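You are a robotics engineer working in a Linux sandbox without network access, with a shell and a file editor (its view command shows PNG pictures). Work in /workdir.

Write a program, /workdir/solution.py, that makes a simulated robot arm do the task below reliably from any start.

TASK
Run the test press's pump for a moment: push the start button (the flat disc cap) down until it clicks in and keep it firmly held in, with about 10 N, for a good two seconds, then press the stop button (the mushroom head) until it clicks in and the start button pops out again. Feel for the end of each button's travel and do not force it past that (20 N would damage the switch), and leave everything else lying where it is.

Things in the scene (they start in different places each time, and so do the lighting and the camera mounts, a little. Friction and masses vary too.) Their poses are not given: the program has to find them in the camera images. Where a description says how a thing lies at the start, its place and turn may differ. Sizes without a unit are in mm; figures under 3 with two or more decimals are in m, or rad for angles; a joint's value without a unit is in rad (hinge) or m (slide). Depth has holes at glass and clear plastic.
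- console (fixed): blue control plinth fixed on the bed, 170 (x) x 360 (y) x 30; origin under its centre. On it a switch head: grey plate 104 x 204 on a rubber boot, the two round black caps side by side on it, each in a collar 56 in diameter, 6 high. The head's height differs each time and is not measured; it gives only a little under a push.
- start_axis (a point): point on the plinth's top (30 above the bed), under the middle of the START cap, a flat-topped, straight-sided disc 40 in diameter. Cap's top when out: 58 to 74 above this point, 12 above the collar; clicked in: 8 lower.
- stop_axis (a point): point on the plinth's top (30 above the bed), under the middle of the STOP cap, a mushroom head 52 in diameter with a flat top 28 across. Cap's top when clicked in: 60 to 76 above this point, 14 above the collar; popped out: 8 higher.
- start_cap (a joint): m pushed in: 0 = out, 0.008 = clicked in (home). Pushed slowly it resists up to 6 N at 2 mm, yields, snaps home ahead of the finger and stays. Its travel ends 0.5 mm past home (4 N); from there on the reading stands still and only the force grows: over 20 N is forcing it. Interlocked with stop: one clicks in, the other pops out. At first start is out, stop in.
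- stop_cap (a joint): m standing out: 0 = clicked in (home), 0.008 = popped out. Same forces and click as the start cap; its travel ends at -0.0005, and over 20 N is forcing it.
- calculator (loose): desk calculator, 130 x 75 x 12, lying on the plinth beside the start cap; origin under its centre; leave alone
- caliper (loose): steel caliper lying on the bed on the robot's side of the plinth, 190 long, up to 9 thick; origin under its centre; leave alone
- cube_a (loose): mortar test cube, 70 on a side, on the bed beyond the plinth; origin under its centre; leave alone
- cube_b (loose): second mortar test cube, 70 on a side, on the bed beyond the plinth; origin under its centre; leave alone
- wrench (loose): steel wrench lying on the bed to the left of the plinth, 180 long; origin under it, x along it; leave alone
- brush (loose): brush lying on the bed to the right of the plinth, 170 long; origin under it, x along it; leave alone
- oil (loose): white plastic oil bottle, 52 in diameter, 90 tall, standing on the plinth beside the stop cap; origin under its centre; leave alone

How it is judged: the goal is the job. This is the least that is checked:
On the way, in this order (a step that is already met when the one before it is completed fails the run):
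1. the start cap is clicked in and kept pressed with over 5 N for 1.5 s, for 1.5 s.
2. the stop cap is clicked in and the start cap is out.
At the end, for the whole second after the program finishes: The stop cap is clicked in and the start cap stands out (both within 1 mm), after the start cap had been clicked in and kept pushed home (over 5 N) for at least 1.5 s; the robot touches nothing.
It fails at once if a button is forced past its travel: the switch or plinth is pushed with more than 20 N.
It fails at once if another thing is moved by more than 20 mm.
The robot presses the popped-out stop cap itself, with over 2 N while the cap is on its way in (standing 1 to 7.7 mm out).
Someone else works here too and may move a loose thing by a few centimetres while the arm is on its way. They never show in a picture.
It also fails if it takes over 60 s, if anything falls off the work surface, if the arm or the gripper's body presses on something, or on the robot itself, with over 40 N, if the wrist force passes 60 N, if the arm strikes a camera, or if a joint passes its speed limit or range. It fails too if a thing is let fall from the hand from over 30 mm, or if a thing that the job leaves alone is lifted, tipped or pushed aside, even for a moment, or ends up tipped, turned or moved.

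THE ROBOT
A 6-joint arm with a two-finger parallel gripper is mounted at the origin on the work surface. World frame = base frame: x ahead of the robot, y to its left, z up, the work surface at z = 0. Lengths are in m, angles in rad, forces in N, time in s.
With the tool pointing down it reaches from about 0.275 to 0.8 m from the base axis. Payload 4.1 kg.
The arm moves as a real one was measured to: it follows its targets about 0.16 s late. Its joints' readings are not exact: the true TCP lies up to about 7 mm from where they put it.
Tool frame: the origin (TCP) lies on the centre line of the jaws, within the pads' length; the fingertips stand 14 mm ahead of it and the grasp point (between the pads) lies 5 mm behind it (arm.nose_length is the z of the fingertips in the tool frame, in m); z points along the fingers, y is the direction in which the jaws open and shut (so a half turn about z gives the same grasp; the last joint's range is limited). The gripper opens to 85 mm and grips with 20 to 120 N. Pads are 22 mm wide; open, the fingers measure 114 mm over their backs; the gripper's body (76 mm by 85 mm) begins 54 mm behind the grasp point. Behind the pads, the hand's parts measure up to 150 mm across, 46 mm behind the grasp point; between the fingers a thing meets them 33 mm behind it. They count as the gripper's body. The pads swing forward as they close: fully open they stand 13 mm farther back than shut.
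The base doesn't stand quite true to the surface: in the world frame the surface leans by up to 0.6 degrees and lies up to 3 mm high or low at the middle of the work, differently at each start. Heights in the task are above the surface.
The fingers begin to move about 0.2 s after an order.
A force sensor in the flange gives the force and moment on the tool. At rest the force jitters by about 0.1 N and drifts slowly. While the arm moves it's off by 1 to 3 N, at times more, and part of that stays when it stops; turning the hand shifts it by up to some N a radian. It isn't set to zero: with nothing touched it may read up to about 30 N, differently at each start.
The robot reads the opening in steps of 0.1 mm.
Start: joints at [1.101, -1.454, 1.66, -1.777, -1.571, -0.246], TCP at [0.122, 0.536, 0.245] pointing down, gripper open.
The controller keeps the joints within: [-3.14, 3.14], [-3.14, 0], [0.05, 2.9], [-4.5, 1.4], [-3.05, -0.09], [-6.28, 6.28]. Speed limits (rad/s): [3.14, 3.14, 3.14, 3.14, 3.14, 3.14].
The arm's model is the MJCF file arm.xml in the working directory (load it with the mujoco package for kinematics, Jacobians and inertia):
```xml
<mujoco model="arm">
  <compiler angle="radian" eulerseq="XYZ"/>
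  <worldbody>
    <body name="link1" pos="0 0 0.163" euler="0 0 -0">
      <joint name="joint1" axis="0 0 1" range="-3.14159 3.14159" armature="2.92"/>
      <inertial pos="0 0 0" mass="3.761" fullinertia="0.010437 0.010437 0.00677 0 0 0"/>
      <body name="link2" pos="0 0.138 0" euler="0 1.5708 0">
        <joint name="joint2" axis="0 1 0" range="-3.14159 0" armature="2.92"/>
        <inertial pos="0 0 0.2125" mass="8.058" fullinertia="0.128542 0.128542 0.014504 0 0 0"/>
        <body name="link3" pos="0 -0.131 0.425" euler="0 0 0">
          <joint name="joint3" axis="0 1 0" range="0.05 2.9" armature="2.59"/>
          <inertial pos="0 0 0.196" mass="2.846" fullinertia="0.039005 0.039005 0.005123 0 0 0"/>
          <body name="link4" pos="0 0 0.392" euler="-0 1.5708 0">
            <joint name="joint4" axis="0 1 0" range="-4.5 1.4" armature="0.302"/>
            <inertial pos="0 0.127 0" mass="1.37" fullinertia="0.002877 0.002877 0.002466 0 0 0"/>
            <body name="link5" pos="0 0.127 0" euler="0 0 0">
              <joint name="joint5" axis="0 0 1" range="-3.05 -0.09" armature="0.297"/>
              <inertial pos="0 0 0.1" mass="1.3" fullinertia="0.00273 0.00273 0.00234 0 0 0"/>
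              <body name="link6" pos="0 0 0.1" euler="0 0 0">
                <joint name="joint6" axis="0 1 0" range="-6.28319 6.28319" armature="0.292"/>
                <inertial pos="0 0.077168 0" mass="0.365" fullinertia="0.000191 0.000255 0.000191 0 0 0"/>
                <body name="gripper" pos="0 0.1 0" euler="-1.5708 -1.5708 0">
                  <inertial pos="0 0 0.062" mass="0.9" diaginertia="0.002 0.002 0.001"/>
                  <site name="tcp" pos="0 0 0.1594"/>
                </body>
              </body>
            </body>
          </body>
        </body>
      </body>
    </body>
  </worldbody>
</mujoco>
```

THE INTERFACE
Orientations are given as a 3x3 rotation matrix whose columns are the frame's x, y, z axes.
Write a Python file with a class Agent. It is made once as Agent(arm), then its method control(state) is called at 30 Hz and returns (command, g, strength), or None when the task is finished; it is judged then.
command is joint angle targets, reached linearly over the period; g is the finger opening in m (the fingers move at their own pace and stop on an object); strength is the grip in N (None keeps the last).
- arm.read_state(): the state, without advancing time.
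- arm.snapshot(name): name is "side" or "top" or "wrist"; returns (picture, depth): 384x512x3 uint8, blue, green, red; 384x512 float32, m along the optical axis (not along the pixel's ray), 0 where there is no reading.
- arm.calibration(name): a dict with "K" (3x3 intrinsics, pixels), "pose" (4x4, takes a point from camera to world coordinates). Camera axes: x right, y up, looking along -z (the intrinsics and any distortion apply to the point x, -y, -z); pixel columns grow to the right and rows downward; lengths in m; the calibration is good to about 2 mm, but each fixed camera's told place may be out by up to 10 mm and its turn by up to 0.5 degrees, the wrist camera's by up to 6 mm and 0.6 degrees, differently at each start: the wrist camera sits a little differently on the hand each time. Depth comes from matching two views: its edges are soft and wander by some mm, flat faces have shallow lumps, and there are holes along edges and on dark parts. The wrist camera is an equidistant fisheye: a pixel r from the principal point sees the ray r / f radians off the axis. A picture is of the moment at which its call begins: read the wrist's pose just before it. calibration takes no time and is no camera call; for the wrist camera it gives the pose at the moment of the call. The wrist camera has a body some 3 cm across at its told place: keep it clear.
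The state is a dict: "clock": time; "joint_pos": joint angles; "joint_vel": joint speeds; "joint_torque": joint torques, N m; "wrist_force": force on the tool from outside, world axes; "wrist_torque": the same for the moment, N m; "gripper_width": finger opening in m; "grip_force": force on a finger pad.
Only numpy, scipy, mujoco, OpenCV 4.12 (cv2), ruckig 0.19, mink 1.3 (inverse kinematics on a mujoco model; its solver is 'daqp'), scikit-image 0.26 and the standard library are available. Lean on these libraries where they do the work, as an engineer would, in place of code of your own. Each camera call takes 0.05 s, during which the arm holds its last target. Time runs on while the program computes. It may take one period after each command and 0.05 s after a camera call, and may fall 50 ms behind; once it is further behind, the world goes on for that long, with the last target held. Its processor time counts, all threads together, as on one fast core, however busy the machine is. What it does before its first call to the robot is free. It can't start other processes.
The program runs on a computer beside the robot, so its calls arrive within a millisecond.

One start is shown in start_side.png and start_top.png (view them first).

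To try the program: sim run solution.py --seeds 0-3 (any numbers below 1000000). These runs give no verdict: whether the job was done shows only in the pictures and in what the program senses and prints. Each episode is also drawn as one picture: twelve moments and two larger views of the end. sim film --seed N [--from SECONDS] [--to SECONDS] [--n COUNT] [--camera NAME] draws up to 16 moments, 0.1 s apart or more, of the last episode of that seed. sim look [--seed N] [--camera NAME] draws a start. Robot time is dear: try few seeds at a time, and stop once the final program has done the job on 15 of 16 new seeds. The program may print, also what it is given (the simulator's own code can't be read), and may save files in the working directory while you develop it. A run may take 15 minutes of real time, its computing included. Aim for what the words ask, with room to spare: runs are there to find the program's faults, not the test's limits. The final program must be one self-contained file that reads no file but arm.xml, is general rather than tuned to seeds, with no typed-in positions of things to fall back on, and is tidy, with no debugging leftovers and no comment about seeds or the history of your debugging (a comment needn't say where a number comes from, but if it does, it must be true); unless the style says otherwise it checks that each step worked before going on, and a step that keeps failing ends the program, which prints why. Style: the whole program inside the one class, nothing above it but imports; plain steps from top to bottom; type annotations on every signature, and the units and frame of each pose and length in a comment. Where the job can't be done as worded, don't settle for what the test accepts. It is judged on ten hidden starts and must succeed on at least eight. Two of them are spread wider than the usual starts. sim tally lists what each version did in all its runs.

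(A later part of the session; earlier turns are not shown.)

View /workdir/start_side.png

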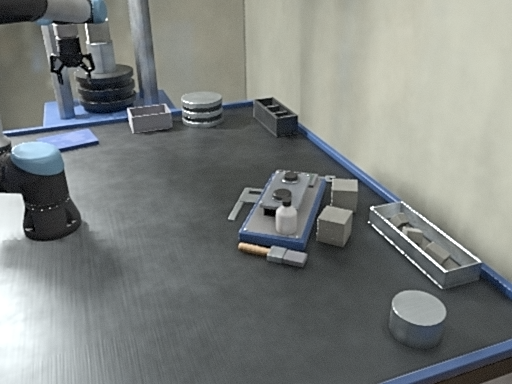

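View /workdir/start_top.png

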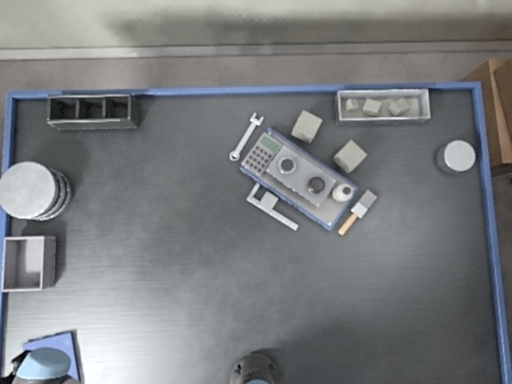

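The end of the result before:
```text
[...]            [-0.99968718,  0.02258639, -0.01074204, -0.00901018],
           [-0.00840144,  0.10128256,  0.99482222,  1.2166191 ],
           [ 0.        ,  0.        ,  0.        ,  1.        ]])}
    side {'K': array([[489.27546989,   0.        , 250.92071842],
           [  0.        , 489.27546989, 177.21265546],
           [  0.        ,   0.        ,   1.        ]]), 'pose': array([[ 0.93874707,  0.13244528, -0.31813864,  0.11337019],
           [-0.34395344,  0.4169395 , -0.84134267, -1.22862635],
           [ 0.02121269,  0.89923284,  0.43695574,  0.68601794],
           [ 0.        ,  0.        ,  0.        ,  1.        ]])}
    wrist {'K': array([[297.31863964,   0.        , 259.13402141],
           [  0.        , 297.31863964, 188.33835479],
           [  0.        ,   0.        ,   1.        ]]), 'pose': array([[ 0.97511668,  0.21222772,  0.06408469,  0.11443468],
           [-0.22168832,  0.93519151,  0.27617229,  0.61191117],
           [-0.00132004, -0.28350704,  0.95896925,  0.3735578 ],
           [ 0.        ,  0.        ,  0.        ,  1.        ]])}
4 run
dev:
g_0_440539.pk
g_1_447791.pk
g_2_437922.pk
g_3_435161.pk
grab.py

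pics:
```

```bash
cd /workdir; cat > dev/v.py <<'E'
import pickle,glob,cv2,numpy as np
rows=[]
for f in sorted(glob.glob('dev/g_*.pk')):
    d=pickle.load(open(f,'rb')); c,im,dp=d['top']
    K,T=c['K'],c['pose']; v,u=np.mgrid[:384,:512]
    P=np.stack([(u-K[0,2])/K[0,0]*dp,-(v-K[1,2])/K[1,1]*dp,-dp],-1)@T[:3,:3].T+T[:3,3]
    z=cv2.applyColorMap(np.clip((P[...,2]+.01)/.14*255,0,255).astype('u1'),cv2.COLORMAP_TURBO); z[dp==0]=0
    rows.append(np.vstack([cv2.resize(x[80:280,150:400],None,fx=2,fy=2,interpolation=cv2.INTER_NEAREST) for x in (im,z)]))
cv2.imwrite('dev/o.png',np.hstack(rows))
cv2.imwrite('dev/w.png',d['wrist'][1])
E
python dev/v.py
```

View /workdir/dev/o.png

View /workdir/dev/w.png

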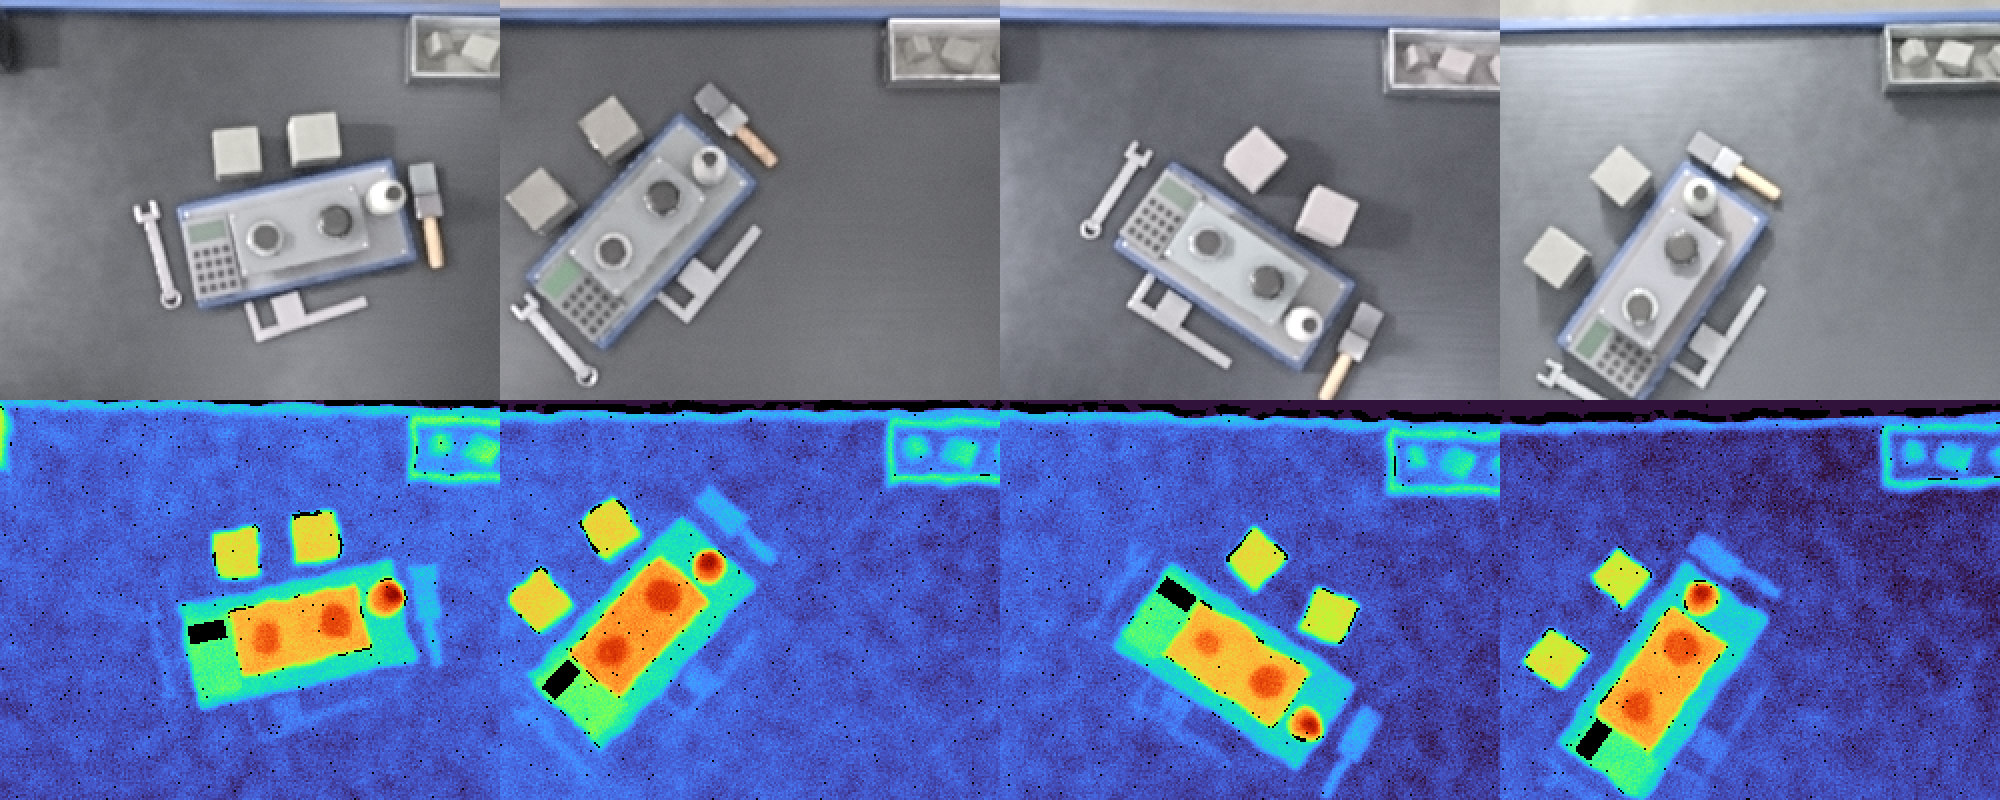

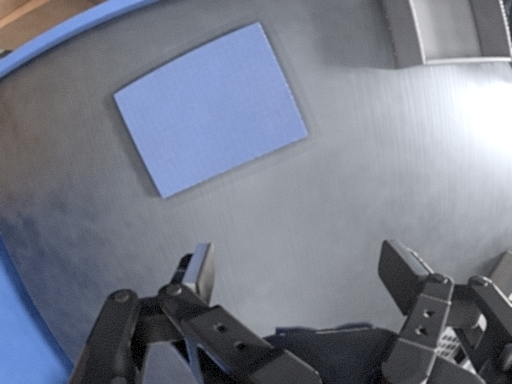

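```bash
cd /workdir; cat > dev/base.py <<'E'
from typing import Any, Generator, Optional

import cv2
import mink
import mujoco
import numpy as np
import ruckig
import pickle

class Agent:
    PERIOD = 1 / 30
    CELL = 0.002
    def __init__(self, arm):
        self.arm = arm
        self.model = mujoco.MjModel.from_xml_path("arm.xml")
        self.configuration = mink.Configuration(self.model)
        self.task = mink.FrameTask("tcp", "site", position_cost=1.0, orientation_cost=1.0)
        self.state = arm.read_state()
        self.target = np.array(self.state["joint_pos"])
        self.steps = self.run()

    def control(self, state):
        self.state = state
        try:
            next(self.steps)
        except StopIteration:
            return None
        return self.target, 0.0, 40.0

    def run(self):
        centre, along, bed = self.find_plate()
        print(centre, along, bed)
        out=[]
        for s in (1,-1):
            R=self.pointing_down(s*along)
            p=np.r_[centre-0.035*s*along*self.camside(), bed+0.23]
            yield from self.move(self.solve(p,R))
            out.append((self.arm.calibration('wrist'),)+tuple(self.arm.snapshot('wrist'))+(self.tcp(),))
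            print(self.state['clock'],self.target)
        pickle.dump((centre,along,bed,out),open(f'dev/w_{int(centre[0]*1e4)}.pk','wb'))

    def camside(self):
        p,R=self.tcp(); o=R.T@(self.arm.calibration('wrist')['pose'][:3,3]-p); print(o); return np.sign(o[0])

    def pointing_down(self, x):
        return np.array([[x[0], x[1], 0], [x[1], -x[0], 0], [0, 0, -1.]])

    def tcp(self):
        self.configuration.update(np.array(self.state["joint_pos"]))
        T = self.configuration.get_transform_frame_to_world("tcp", "site")
        return T.translation(), T.rotation().as_matrix()

    def solve(self, p, R):
        self.configuration.update(self.target)
        self.task.set_target(mink.SE3.from_rotation_and_translation(mink.SO3.from_matrix(R), p))
        for _ in range(200):
            if np.linalg.norm(self.task.compute_error(self.configuration)) < 1e-6:
                return self.configuration.q
            v = mink.solve_ik(self.configuration, [self.task], 1.0, "daqp", damping=1e-6)
            self.configuration.integrate_inplace(v * min(1, 0.2 / np.abs(v).max()), 1.0)
        raise RuntimeError("ik")

    def move(self, q):
        i = ruckig.InputParameter(6)
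        i.current_position = self.target; i.target_position = q
        i.max_velocity=[1.0]*5+[2.0]; i.max_acceleration=[2.0]*5+[4.0]; i.max_jerk=[10.]*5+[20.]
        i.synchronization=ruckig.Synchronization.Phase
        tr=ruckig.Trajectory(6); ruckig.Ruckig(6).calculate(i,tr)
        for t in np.arange(self.PERIOD,tr.duration+0.5,self.PERIOD):
            self.target=np.array(tr.at_time(min(t,tr.duration))[0]); yield

    def find_plate(self):
        c=self.arm.calibration('top'); im,d=self.arm.snapshot('top')
        K,T=c['K'],c['pose']; v,u=np.nonzero(d); d=d[v,u]
        P=np.stack([(u-K[0,2])/K[0,0]*d,-(v-K[1,2])/K[1,1]*d,-d],-1)@T[:3,:3].T+T[:3,3]
        P=P[(P[:,0]>0.15)&(P[:,0]<0.95)&(abs(P[:,1])<0.6)]
        bed=np.median(P[abs(P[:,2])<0.025,2])
        H=P[(P[:,2]-bed>0.056)&(P[:,2]-bed<0.125)]
        m=np.zeros((600,500),'u1'); ij=((H[:,:2]-[0,-.6])/0.002).astype(int); m[ij[:,1],ij[:,0]]=1
        m=cv2.morphologyEx(m,cv2.MORPH_CLOSE,np.ones((4,4),'u1')[:3,:3])
        m=cv2.morphologyEx(m,cv2.MORPH_CLOSE,cv2.getStructuringElement(cv2.MORPH_ELLIPSE,(5,5)))
        cs,_=cv2.findContours(m,cv2.RETR_EXTERNAL,cv2.CHAIN_APPROX_SIMPLE); cv2.drawContours(m,cs,-1,1,-1)
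        m=cv2.morphologyEx(m,cv2.MORPH_OPEN,cv2.getStructuringElement(cv2.MORPH_ELLIPSE,(43,43)))
        for ct in cv2.findContours(m,cv2.RETR_EXTERNAL,cv2.CHAIN_APPROX_SIMPLE)[0]:
            (x,y),(w,h),a=cv2.minAreaRect(ct); print(x,y,w*2,h*2,a)
            if abs(max(w,h)*2-204)<25 and abs(min(w,h)*2-104)<20:
                a=np.radians(a+(90 if h>w else 0)); r=(np.array([x,y])+.5)*.002+[0,-.6],np.array([np.cos(a),np.sin(a)]),bed
        return r
E
sim run dev/base.py --seeds 0-3; ls pics
```

```text
seed 0: ran (6.62 s)
  peaks (forces smoothed over 0.04 s; joint_speed as a share of its limit): {'wrist_N': 1.55, 'joint_speed': 0.63}
  printed:
    434.5 527.0 172.0 94.0 90.0
    289.35980224609375 351.8080139160156 107.89356231689453 211.07423400878906 46.27302551269531
    [0.5797196  0.10461603] [-0.7226418  0.6912227] 0.005689827319913299
    [ 0.07206808 -0.02420583 -0.12825838]
    2.4167 [-0.08920114 -1.30583515  1.50635155 -1.77131777 -1.5707992  -2.46761044]
    [ 0.07205824 -0.02421736 -0.12824813]
    5.2667 [-0.00937396 -1.40305252  1.62670695 -1.79446061 -1.57079365  0.75380939]
seed 1: ran (6.65 s)
  peaks (forces smoothed over 0.04 s; joint_speed as a share of its limit): {'wrist_N': 1.36, 'joint_speed': 0.63}
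  printed:
    426.5 533.0 176.0 94.0 90.0
    243.5115966796875 345.3392333984375 105.10233306884766 204.750244140625 53.530765533447266
    [0.48802319 0.09167847] [-0.80417614  0.59439106] 0.0015389392701623539
    [ 0.07206561 -0.02420945 -0.12825355]
    2.45 [-0.12365835 -1.51541555  1.76390306 -1.81928938 -1.57079953 -2.62873911]
    [ 0.07206472 -0.02421806 -0.12825318]
    5.3 [-0.0470795  -1.63182899  1.87995036 -1.81892708 -1.57079327  0.58943239]
seed 2: ran (6.98 s)
  peaks (forces smoothed over 0.04 s; joint_speed as a share of its limit): {'wrist_N': 1.35, 'joint_speed': 0.63}
  printed:
    435.24871826171875 529.96875 184.42330932617188 97.58198547363281 87.61405944824219
    261.42303466796875 275.38458251953125 201.91085815429688 110.38533020019531 56.30992889404297
    [ 0.52384607 -0.04823083] [0.55470025 0.83205026] 0.0030494822181330594
    [ 0.07206255 -0.02421211 -0.12825571]
    2.75 [-0.41785208 -1.54208771  1.78785433 -1.81656668 -1.5707957  -1.40064206]
    [ 0.07205838 -0.02421256 -0.12825903]
    5.6333 [-0.28423374 -1.46229151  1.70195145 -1.81046712 -1.57079743  1.87456892]
seed 3: ran (7.05 s)
  peaks (forces smoothed over 0.04 s; joint_speed as a share of its limit): {'wrist_N': 1.46, 'joint_speed': 0.63}
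  printed:
    429.5 524.5 174.0 94.0 90.0
    275.6021728515625 237.4905242919922 104.72039794921875 202.234375 13.13402271270752
    [ 0.55220435 -0.12401895] [-0.22722962  0.97384121] 0.004132362306943582
    [ 0.07206487 -0.02420873 -0.1282529 ]
    2.85 [-0.50739954 -1.37189761  1.59331116 -1.7922145  -1.57079879 -2.30742413]
    [ 0.0720622  -0.02421232 -0.12825274]
    5.7 [-0.40913537 -1.44380408  1.67819948 -1.80520202 -1.57079414  0.93243269]
seed 0 drawn, picture: /workdir/pics/film_8_0.png
seed 1 drawn, picture: /workdir/pics/film_8_1.png
seed 2 drawn, picture: /workdir/pics/film_8_2.png
seed 3 drawn, picture: /workdir/pics/film_8_3.png
4 run
film_8_0.png
film_8_1.png
film_8_2.png
film_8_3.png
```

```bash
cd /workdir; cat > dev/v2.py <<'E'
import pickle,glob,cv2,numpy as np
rows=[]
for f in sorted(glob.glob('dev/w_*.pk')):
  ce,al,bed,out=pickle.load(open(f,'rb'))
  r=[]
  for c,im,dp,tcp in out:
    K,T=c['K'],c['pose']; v,u=np.mgrid[:384,:512]
    x,y=(u-K[0,2])/K[0,0],(v-K[1,2])/K[1,1]; th=np.hypot(x,y); s=np.tan(th)/th
    P=np.stack([x*s*dp,-y*s*dp,-dp],-1)@T[:3,:3].T+T[:3,3]
    z=cv2.applyColorMap(np.clip((P[...,2]-bed-.06)/.06*255,0,255).astype('u1'),cv2.COLORMAP_TURBO); z[dp==0]=0
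    r+= [im,z]
  rows.append(np.hstack(r))
cv2.imwrite('dev/o.png',np.vstack(rows))
E
python dev/v2.py
```

View /workdir/dev/o.png

View /workdir/pics/film_8_0.png

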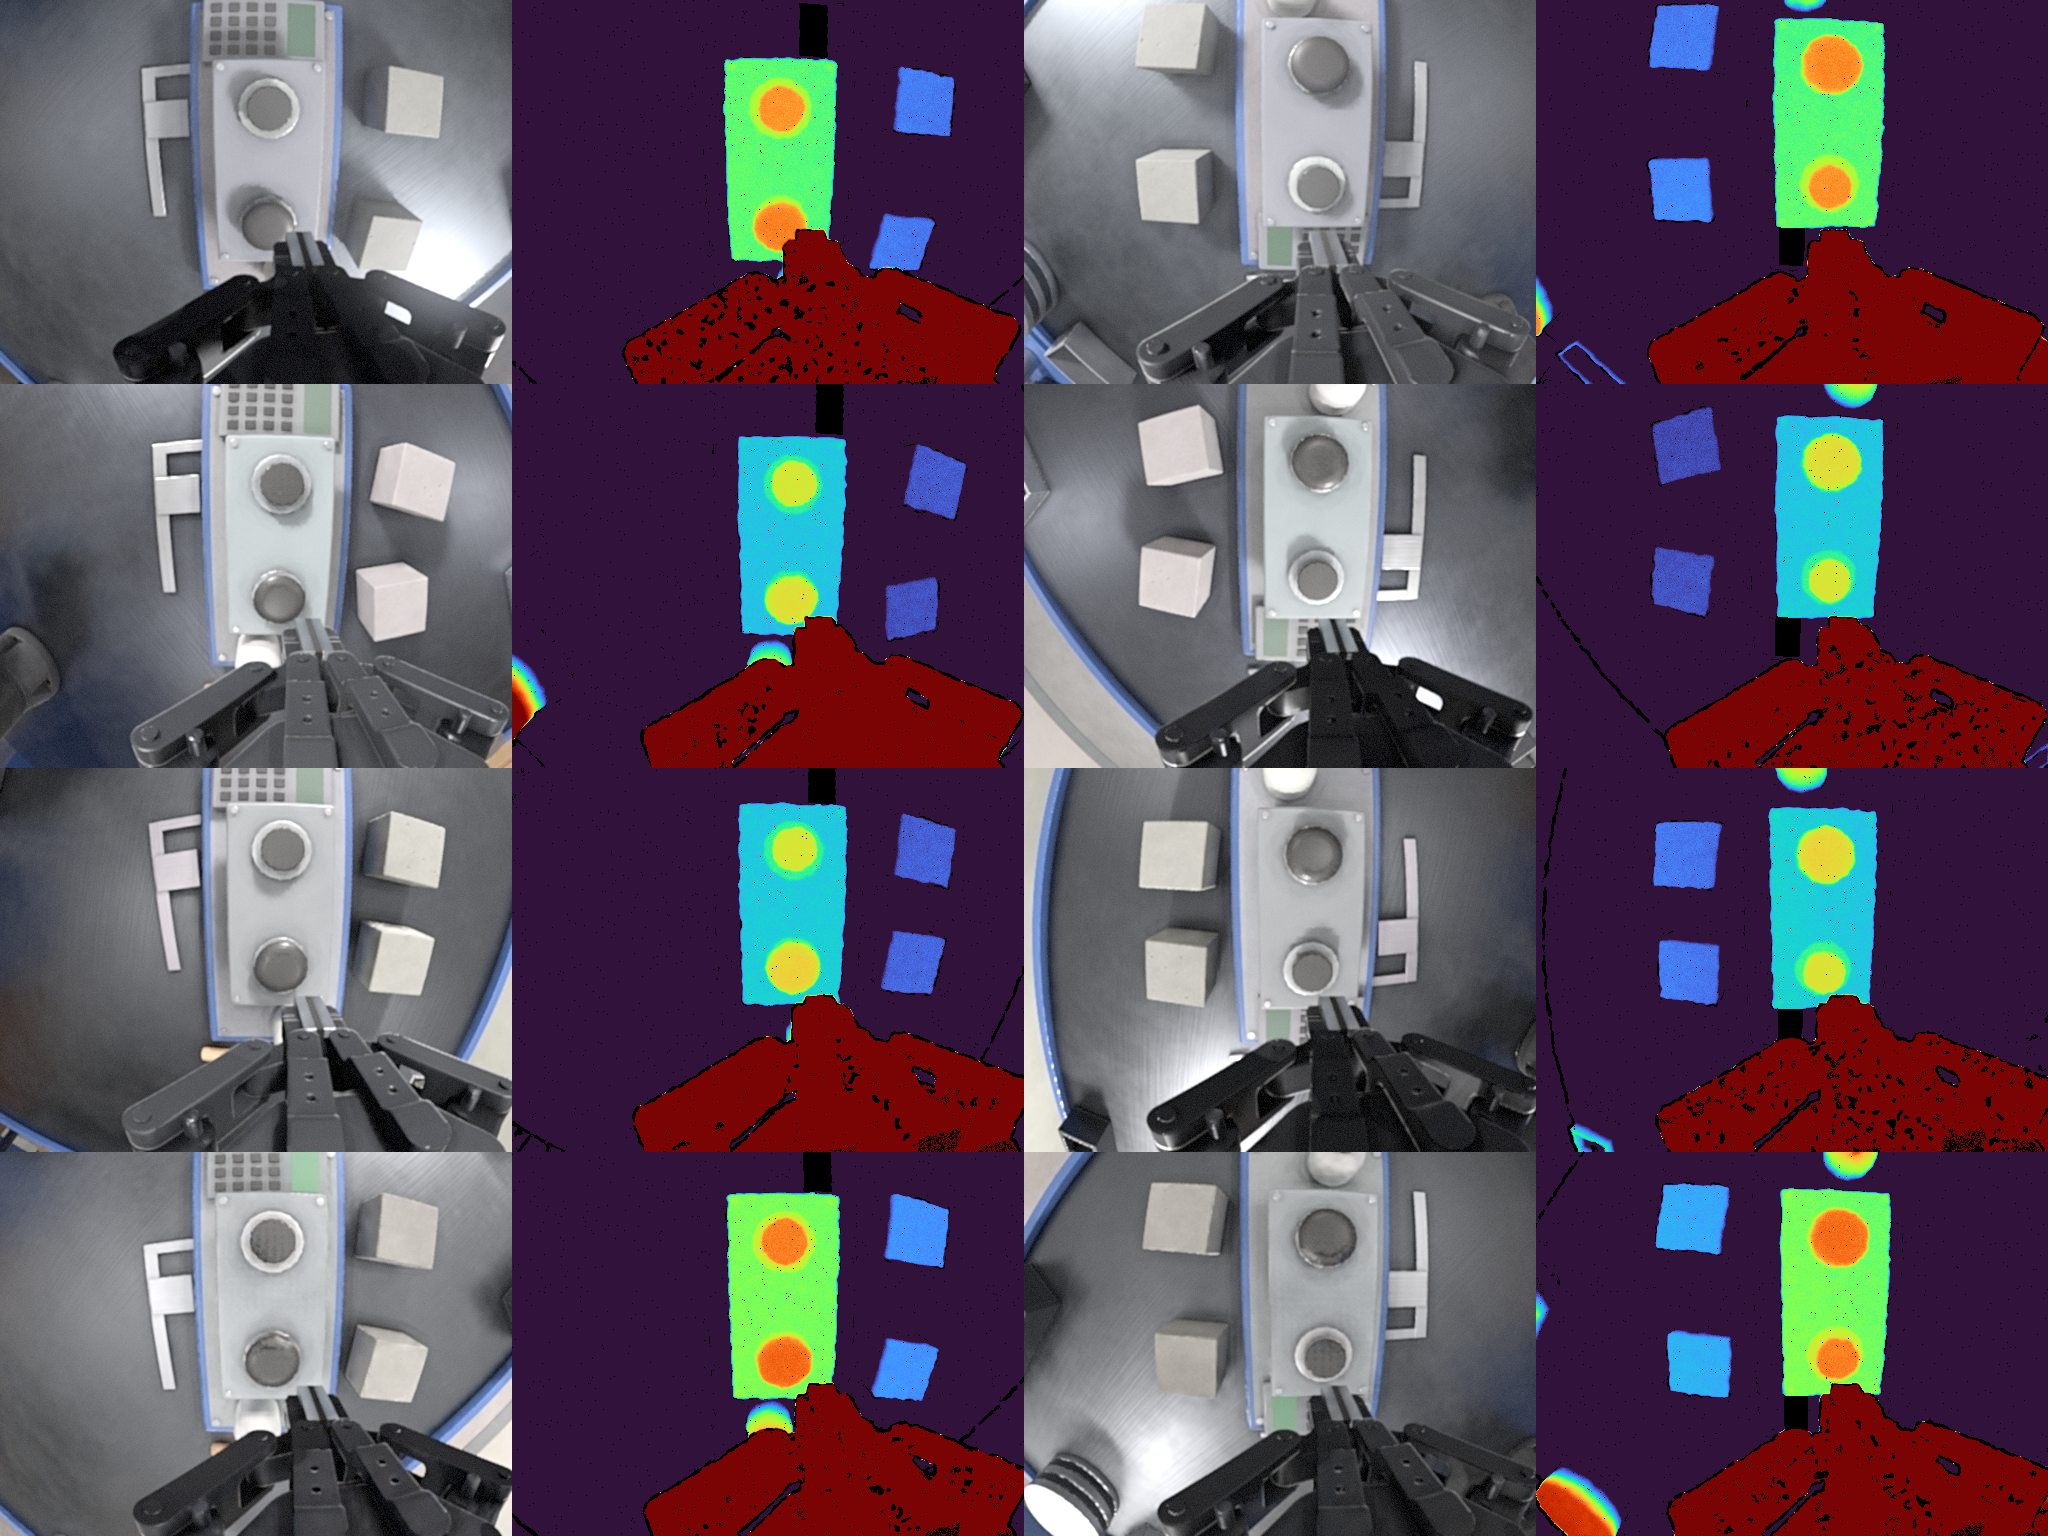

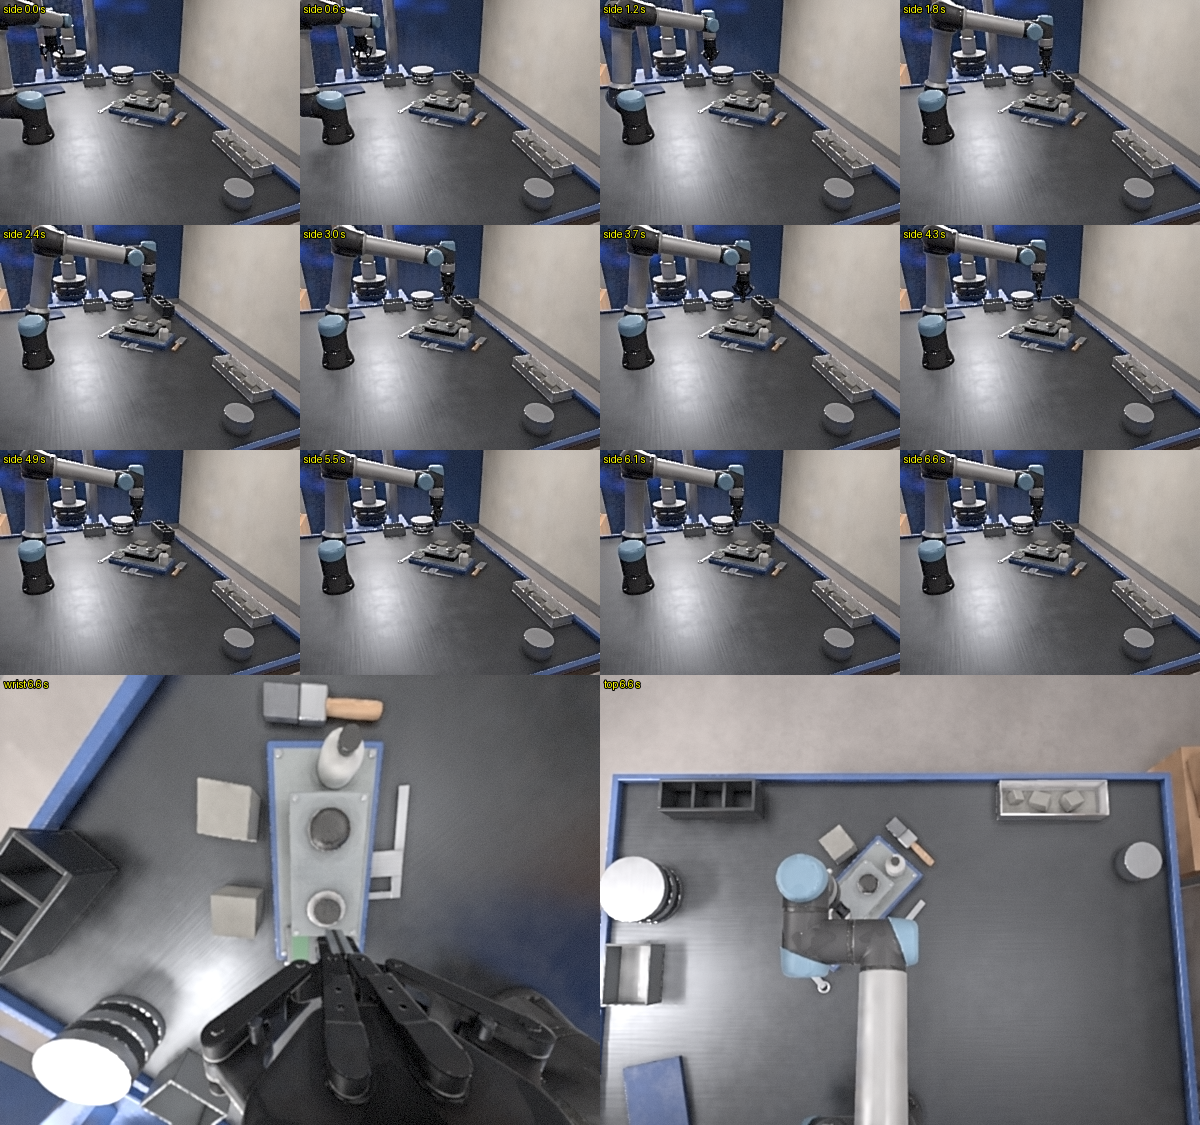

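```bash
cd /workdir; cat > solution.py <<'E'
from typing import Any, Iterator, Optional

import cv2
import mink
import mujoco
import numpy as np
import ruckig


class Agent:
    """Holds the start button in, then presses the stop button, with the shut fingertips.

    Lengths are in m, angles in rad, forces in N, times in s. Points and directions are in
    the world frame unless a comment says otherwise. Steps that move the arm are generators
    that yield once per control period.
    """

    PERIOD = 1 / 30
    SETTLE_TIME = 0.5

    # The console, in m.
    PLINTH_HEIGHT = 0.030                  # above the bed
    PLATE_SIZE = (0.204, 0.104)            # length, width
    PLATE_HEIGHTS = (0.056, 0.125)         # band above the bed that holds the plate and its caps
    START_DIAMETER = 0.040
    STOP_DIAMETER = 0.052
    START_OUT = 0.018                      # start cap's top above the plate when out
    STOP_IN = 0.020                        # stop cap's top above the plate when clicked in
    TRAVEL = 0.008                         # from out to clicked in

    # Looking, in m.
    CELL = 0.002                           # side of a cell of the overhead map
    MAP_CORNER = (0.1, -0.6)               # world x, y of the map's first cell
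    MAP_CELLS = (420, 600)                 # cells along world x, y
    LOOK_HEIGHT = 0.165                    # TCP above the plate
    LOOK_SETBACK = 0.055                   # TCP from the plate's middle, so the fingers hide no cap

    # Pressing.
    CLEARANCE = 0.060                      # m, fingertips above a cap when moving sideways
    STANDOFF = 0.014                       # m, fingertips above a cap where feeling begins
    SEEK_SPEED = 0.005                     # m/s
    TOUCH_FORCE = 2.5                      # N
    PRESS_FORCE = 10.0                     # N
    FORCE_BAND = 1.0                       # N either side of PRESS_FORCE
    FORCE_LIMIT = 16.0                     # N, back off at once
    FORCE_GAIN = 0.0002                    # m/s per N
    START_HOLD = 3.0                       # s
    STOP_HOLD = 0.2                        # s
    TRIES = 2

    def __init__(self, arm: Any) -> None:
        self.arm = arm
        self.configuration = mink.Configuration(mujoco.MjModel.from_xml_path("arm.xml"))
        self.task = mink.FrameTask("tcp", "site", position_cost=1.0, orientation_cost=1.0)
        self.state = arm.read_state()
        self.target = np.array(self.state["joint_pos"])  # commanded joint angles, rad
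        self.steps = self.run()

    def control(self, state: dict) -> Optional[tuple[np.ndarray, float, float]]:
        self.state = state
        try:
            next(self.steps)
        except StopIteration:
            return None
        except RuntimeError as reason:
            print(f"Giving up: {reason}")
            return None
        return self.target, 0.0, 60.0

    def run(self) -> Iterator[None]:
        plate, along = self.find_plate()
        views = []
        for direction in (along, -along):
            yield from self.look_from_above(plate, direction)
            views.append(self.find_caps(plate, along))
        print(views)
        start, stop = np.mean(views, axis=0)
        yield from self.press(start, direction, self.START_HOLD)
        yield from self.look_from_above(plate, direction)
        print(self.cap_heights(plate, along, start, stop))
        yield from self.press(stop + [0, 0, self.TRAVEL], direction, self.STOP_HOLD)
        yield from self.look_from_above(plate, direction)
        print(self.cap_heights(plate, along, start, stop))

    def point_cloud(self, camera: str) -> np.ndarray:
        calibration = self.arm.calibration(camera)
        _, depth = self.arm.snapshot(camera)
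        intrinsics, pose = calibration["K"], calibration["pose"]
        rows, columns = np.nonzero(depth)
        x = (columns - intrinsics[0, 2]) / intrinsics[0, 0]
        y = (rows - intrinsics[1, 2]) / intrinsics[1, 1]
        if camera == "wrist":
            angle = np.maximum(np.hypot(x, y), 1e-9)
            x, y = np.array([x, y]) * np.tan(angle) / angle
        points = np.column_stack([x, -y, -np.ones_like(x)]) * depth[rows, columns, None]
        return points @ pose[:3, :3].T + pose[:3, 3]

    def find_plate(self):
        P = self.point_cloud("top")
        P=P[(P[:,0]>0.15)&(P[:,0]<0.95)&(abs(P[:,1])<0.6)]
        bed=np.median(P[abs(P[:,2])<0.025,2])
        H=P[(P[:,2]-bed>0.056)&(P[:,2]-bed<0.125)]
        m=np.zeros((600,500),'u1'); ij=((H[:,:2]-[0,-.6])/0.002).astype(int); m[ij[:,1],ij[:,0]]=1
        m=cv2.morphologyEx(m,cv2.MORPH_CLOSE,cv2.getStructuringElement(cv2.MORPH_ELLIPSE,(7,7)))
        m=cv2.morphologyEx(m,cv2.MORPH_OPEN,cv2.getStructuringElement(cv2.MORPH_ELLIPSE,(41,41)))
        for ct in cv2.findContours(m,cv2.RETR_EXTERNAL,cv2.CHAIN_APPROX_SIMPLE)[0]:
            (x,y),(w,h),a=cv2.minAreaRect(ct); print(x,y,w*2,h*2,a)
            if abs(max(w,h)*2-204)<25 and abs(min(w,h)*2-104)<20:
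                a=np.radians(a+(90 if h>w else 0)); c=(np.array([x,y])+.5)*.002+[0,-.6]
                z=np.median(H[np.linalg.norm(H[:,:2]-c,axis=1)<.02,2])
                r=np.r_[c,z],np.array([np.cos(a),np.sin(a),0])
        return r

    def plate_points(self, plate, along):
        points = self.point_cloud("wrist")
        offset = points - plate
        across = np.cross([0, 0, 1], along)
        points = points[(np.abs(offset @ along) < 0.102) & (np.abs(offset @ across) < 0.052) & (np.abs(offset[:, 2]-0.01) < 0.04)]
        level = np.median(points[:,2])
        flat = points[np.abs(points[:,2]-level)<0.003]
        plane = np.linalg.lstsq(np.column_stack([flat[:,:2],np.ones(len(flat))]),flat[:,2],rcond=None)[0]
        return points, points[:,2]-points[:,:2]@plane[:2]-plane[2]

    def find_caps(self, plate, along):
        points, heights = self.plate_points(plate, along)
        caps=[]
        for side in (1,-1):
            top = points[(heights>0.012)&(side*((points-plate)@along)>0)&(np.abs((points-plate)@along)<0.095)]
            c=np.median(top,axis=0)
            for _ in range(3):
                q=top[np.linalg.norm(top[:,:2]-c[:2],axis=1)<0.032]
                (x,y),(a,b),_=cv2.fitEllipse(cv2.convexHull(q[:,:2].astype('f4')*1000))
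                c=np.array([x,y,0])/1000
            c[2]=np.median(q[np.linalg.norm(q[:,:2]-c[:2],axis=1)<0.01,2])
            print(a,b,q.mean(0)-c)
            caps.append((a+b,c))
        return [c for _,c in sorted(caps,key=lambda c:c[0])]

    def cap_heights(self, plate, along, *caps):
        points, heights = self.plate_points(plate, along)
        return [np.median(heights[np.linalg.norm(points[:,:2]-c[:2],axis=1)<0.01]) for c in caps]

    def look_from_above(self, plate, direction):
        yield from self.move(plate - self.LOOK_SETBACK * direction + [0, 0, self.LOOK_HEIGHT], direction)
        yield from self.wait(self.SETTLE_TIME)

    def press(self, cap, direction, hold):
        up=np.array([0,0,1.])
        touch = cap + up*self.arm.nose_length
        yield from self.move(touch + up*self.CLEARANCE, direction)
        p = touch + up*self.STANDOFF
        yield from self.move(p, direction)
        yield from self.wait(self.SETTLE_TIME)
        r=[]
        for _ in range(9):
            r.append(self.state["wrist_force"][2]); yield
        zero=np.mean(r); self.zero=zero; self.touch=touch
        held=0
        while held<hold and p[2]>touch[2]-0.02:
            f=self.state["wrist_force"][2]-zero
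            if f>self.FORCE_LIMIT: break
            if f>9: held+=self.PERIOD
            p[2]-=self.PERIOD*self.FORCE_GAIN*(self.PRESS_FORCE-f)
            self.target=self.solve(p,direction)
            yield
        yield from self.move(touch + up*self.STANDOFF, direction)
        yield from self.wait(1.0)
        yield from self.move(touch + up*self.CLEARANCE, direction)

    def tcp(self):
        self.configuration.update(np.array(self.state["joint_pos"]))
        return self.configuration.get_transform_frame_to_world("tcp", "site").translation()

    def solve(self, p, x):
        R=np.array([[x[0], x[1], 0], [x[1], -x[0], 0], [0, 0, -1.]])
        self.configuration.update(self.target)
        self.task.set_target(mink.SE3.from_rotation_and_translation(mink.SO3.from_matrix(R), p))
        for _ in range(200):
            if np.linalg.norm(self.task.compute_error(self.configuration)) < 1e-7:
                return self.configuration.q
            v = mink.solve_ik(self.configuration, [self.task], 1.0, "daqp", damping=1e-6)
            self.configuration.integrate_inplace(v * min(1, 0.2 / np.abs(v).max()), 1.0)
        raise RuntimeError("ik")

    def move(self, p, direction):
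        i = ruckig.InputParameter(6)
        i.current_position = self.target; i.target_position = self.solve(p,direction)
        i.max_velocity=[1.0]*5+[2.0]; i.max_acceleration=[2.0]*5+[4.0]; i.max_jerk=[10.]*5+[20.]
        i.synchronization=ruckig.Synchronization.Phase
        tr=ruckig.Trajectory(6); ruckig.Ruckig(6).calculate(i,tr)
        for t in np.arange(self.PERIOD,tr.duration+self.PERIOD,self.PERIOD):
            self.target=np.array(tr.at_time(min(t,tr.duration))[0]); yield

    def wait(self, seconds):
        for _ in range(round(seconds/self.PERIOD)): yield
E
cat > dev/wrap.sh <<'E'
# builds dev/logged.py = solution.py + logging subclass
cat solution.py > dev/logged.py
cat >> dev/logged.py <<'F'

import pickle
Base=Agent
class Agent(Base):
    def control(self, state):
        if not hasattr(self,'log'): self.log=[]
        r=Base.control(self,state)
        def fk(q):
            self.configuration.update(np.array(q)); return self.configuration.get_transform_frame_to_world("tcp","site").translation()
        self.log.append(np.r_[state['clock'],fk(state['joint_pos']),fk(self.target),state['wrist_force'],state['wrist_torque'],state['gripper_width']])
        if r is None:
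            n=f"dev/log_{int(abs(self.log[0][7])*1e4)}.npy"; np.save(n,np.array(self.log)); print(n)
        return r
F
E
cat > dev/plot.py <<'E'
import sys,numpy as np,cv2
ims=[]
for f in sys.argv[1:]:
    L=np.load(f); im=np.full((330,1800,3),255,'u1'); t=L[:,0]; X=(t-5)*1800/(t[-1]-5)
    i0=np.argmax(L[:,3]<L[:,3].min()+0.026)+15; f0=L[i0,7:10]
    for F in (0,5,10,15,20): cv2.line(im,(0,280-F*13),(1800,280-F*13),(200,200,200)); cv2.putText(im,str(F),(0,280-F*13),0,.4,(0,0,0))
    for s in range(5,int(t[-1])+1): x=int((s-5)*1800/(t[-1]-5)); cv2.line(im,(x,0),(x,330),(235,235,235)); cv2.putText(im,str(s),(x,325),0,.4,(0,0,0))
    for y,c in ((L[:,7]-f0[0],(0,200,0)),(L[:,8]-f0[1],(200,200,0)),((L[:,3]-L[:,3].min())*500,(255,0,0)),(L[:,9]-f0[2],(0,0,255))):
        cv2.polylines(im,[np.c_[X,280-y*13].astype('i4')],0,c,1,cv2.LINE_AA)
    ims.append(im)
cv2.imwrite('dev/o.png',np.vstack(ims))
E
sh dev/wrap.sh; sim run dev/logged.py --seeds 0-2; python dev/plot.py dev/log_*.npy
```

View /workdir/dev/o.png

```text
seed 0: ran (55.68 s)
  peaks (forces smoothed over 0.04 s; joint_speed as a share of its limit): {'wrist_N': 11.19, 'joint_speed': 0.63}
  printed:
    289.63116455078125 351.5741271972656 107.97725677490234 212.72268676757812 46.16913986206055
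    39.433284759521484 40.44038009643555 [ 0.00018396 -0.00069731 -0.0005257 ]
    49.83068084716797 51.566532135009766 [-0.00177486  0.00113951 -0.0011629 ]
    39.321495056152344 40.88827896118164 [ 0.00137371 -0.00042745 -0.0005829 ]
    50.22403335571289 51.13227462768555 [ 4.33464064e-05  1.32173451e-03 -1.18233031e-03]
    [[array([0.53512396, 0.12939069, 0.11104796]), array([0.61461548, 0.05350107, 0.11322787])], [array([0.52929858, 0.1330166 , 0.11101136]), array([0.60898828, 0.05762359, 0.11261354])]]
    [np.float64(0.010091484871740858), np.float64(0.027783112953013)]
    [np.float64(0.018039101437807417), np.float64(0.01993950874512322)]
    dev/log_60334.npy
seed 1: ran (53.38 s)
  peaks (forces smoothed over 0.04 s; joint_speed as a share of its limit): {'wrist_N': 11.28, 'joint_speed': 0.63}
  printed:
    243.71270751953125 345.0819091796875 106.2911148071289 207.68724060058594 53.530765533447266
    39.27192306518555 40.596923828125 [ 0.00012735 -0.00032258 -0.00043314]
    48.70891571044922 50.730587005615234 [-0.00275567  0.00172204 -0.00090189]
    39.80351638793945 41.99333190917969 [ 0.00114114 -0.00031837 -0.00047583]
    49.5446891784668 51.356380462646484 [-0.00046836  0.00121141 -0.00117716]
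    [[array([0.45248569, 0.09816501, 0.10485163]), array([0.54079669, 0.03268187, 0.10655832])], [array([0.45309744, 0.10841386, 0.10489107]), array([0.54159625, 0.04317771, 0.10607394])]]
    [np.float64(0.01000302505172021), np.float64(0.027714182153027928)]
    [np.float64(0.017890339459737906), np.float64(0.019866556500994392)]
    dev/log_14949.npy
seed 2: ran (52.65 s)
  peaks (forces smoothed over 0.04 s; joint_speed as a share of its limit): {'wrist_N': 10.47, 'joint_speed': 0.63}
  printed:
    261.2464294433594 275.572021484375 205.462158203125 111.33329010009766 54.1623420715332
    39.320068359375 40.88247299194336 [-0.0006215  -0.00011435 -0.00037847]
    49.71586990356445 50.6802978515625 [ 0.00083917  0.00216828 -0.00111017]
    40.09318923950195 41.676231384277344 [-0.00032404 -0.00151262 -0.00042146]
    51.01360321044922 51.180694580078125 [ 0.00138133  0.00029671 -0.00117788]
    [[array([ 0.54208185, -0.01222346,  0.09740161]), array([ 0.48065549, -0.10404789,  0.09887477])], [array([ 0.54489221, -0.00235093,  0.09789153]), array([ 0.4830975 , -0.09378631,  0.099362  ])]]
    [np.float64(0.01017331251974029), np.float64(0.027904820483772505)]
    [np.float64(0.018174278215600824), np.float64(0.019857675044456027)]
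    dev/log_4559.npy
seed 0 drawn, picture: /workdir/pics/film_11_0.png
seed 1 drawn, picture: /workdir/pics/film_11_1.png
seed 2 drawn, picture: /workdir/pics/film_11_2.png
3 run
```

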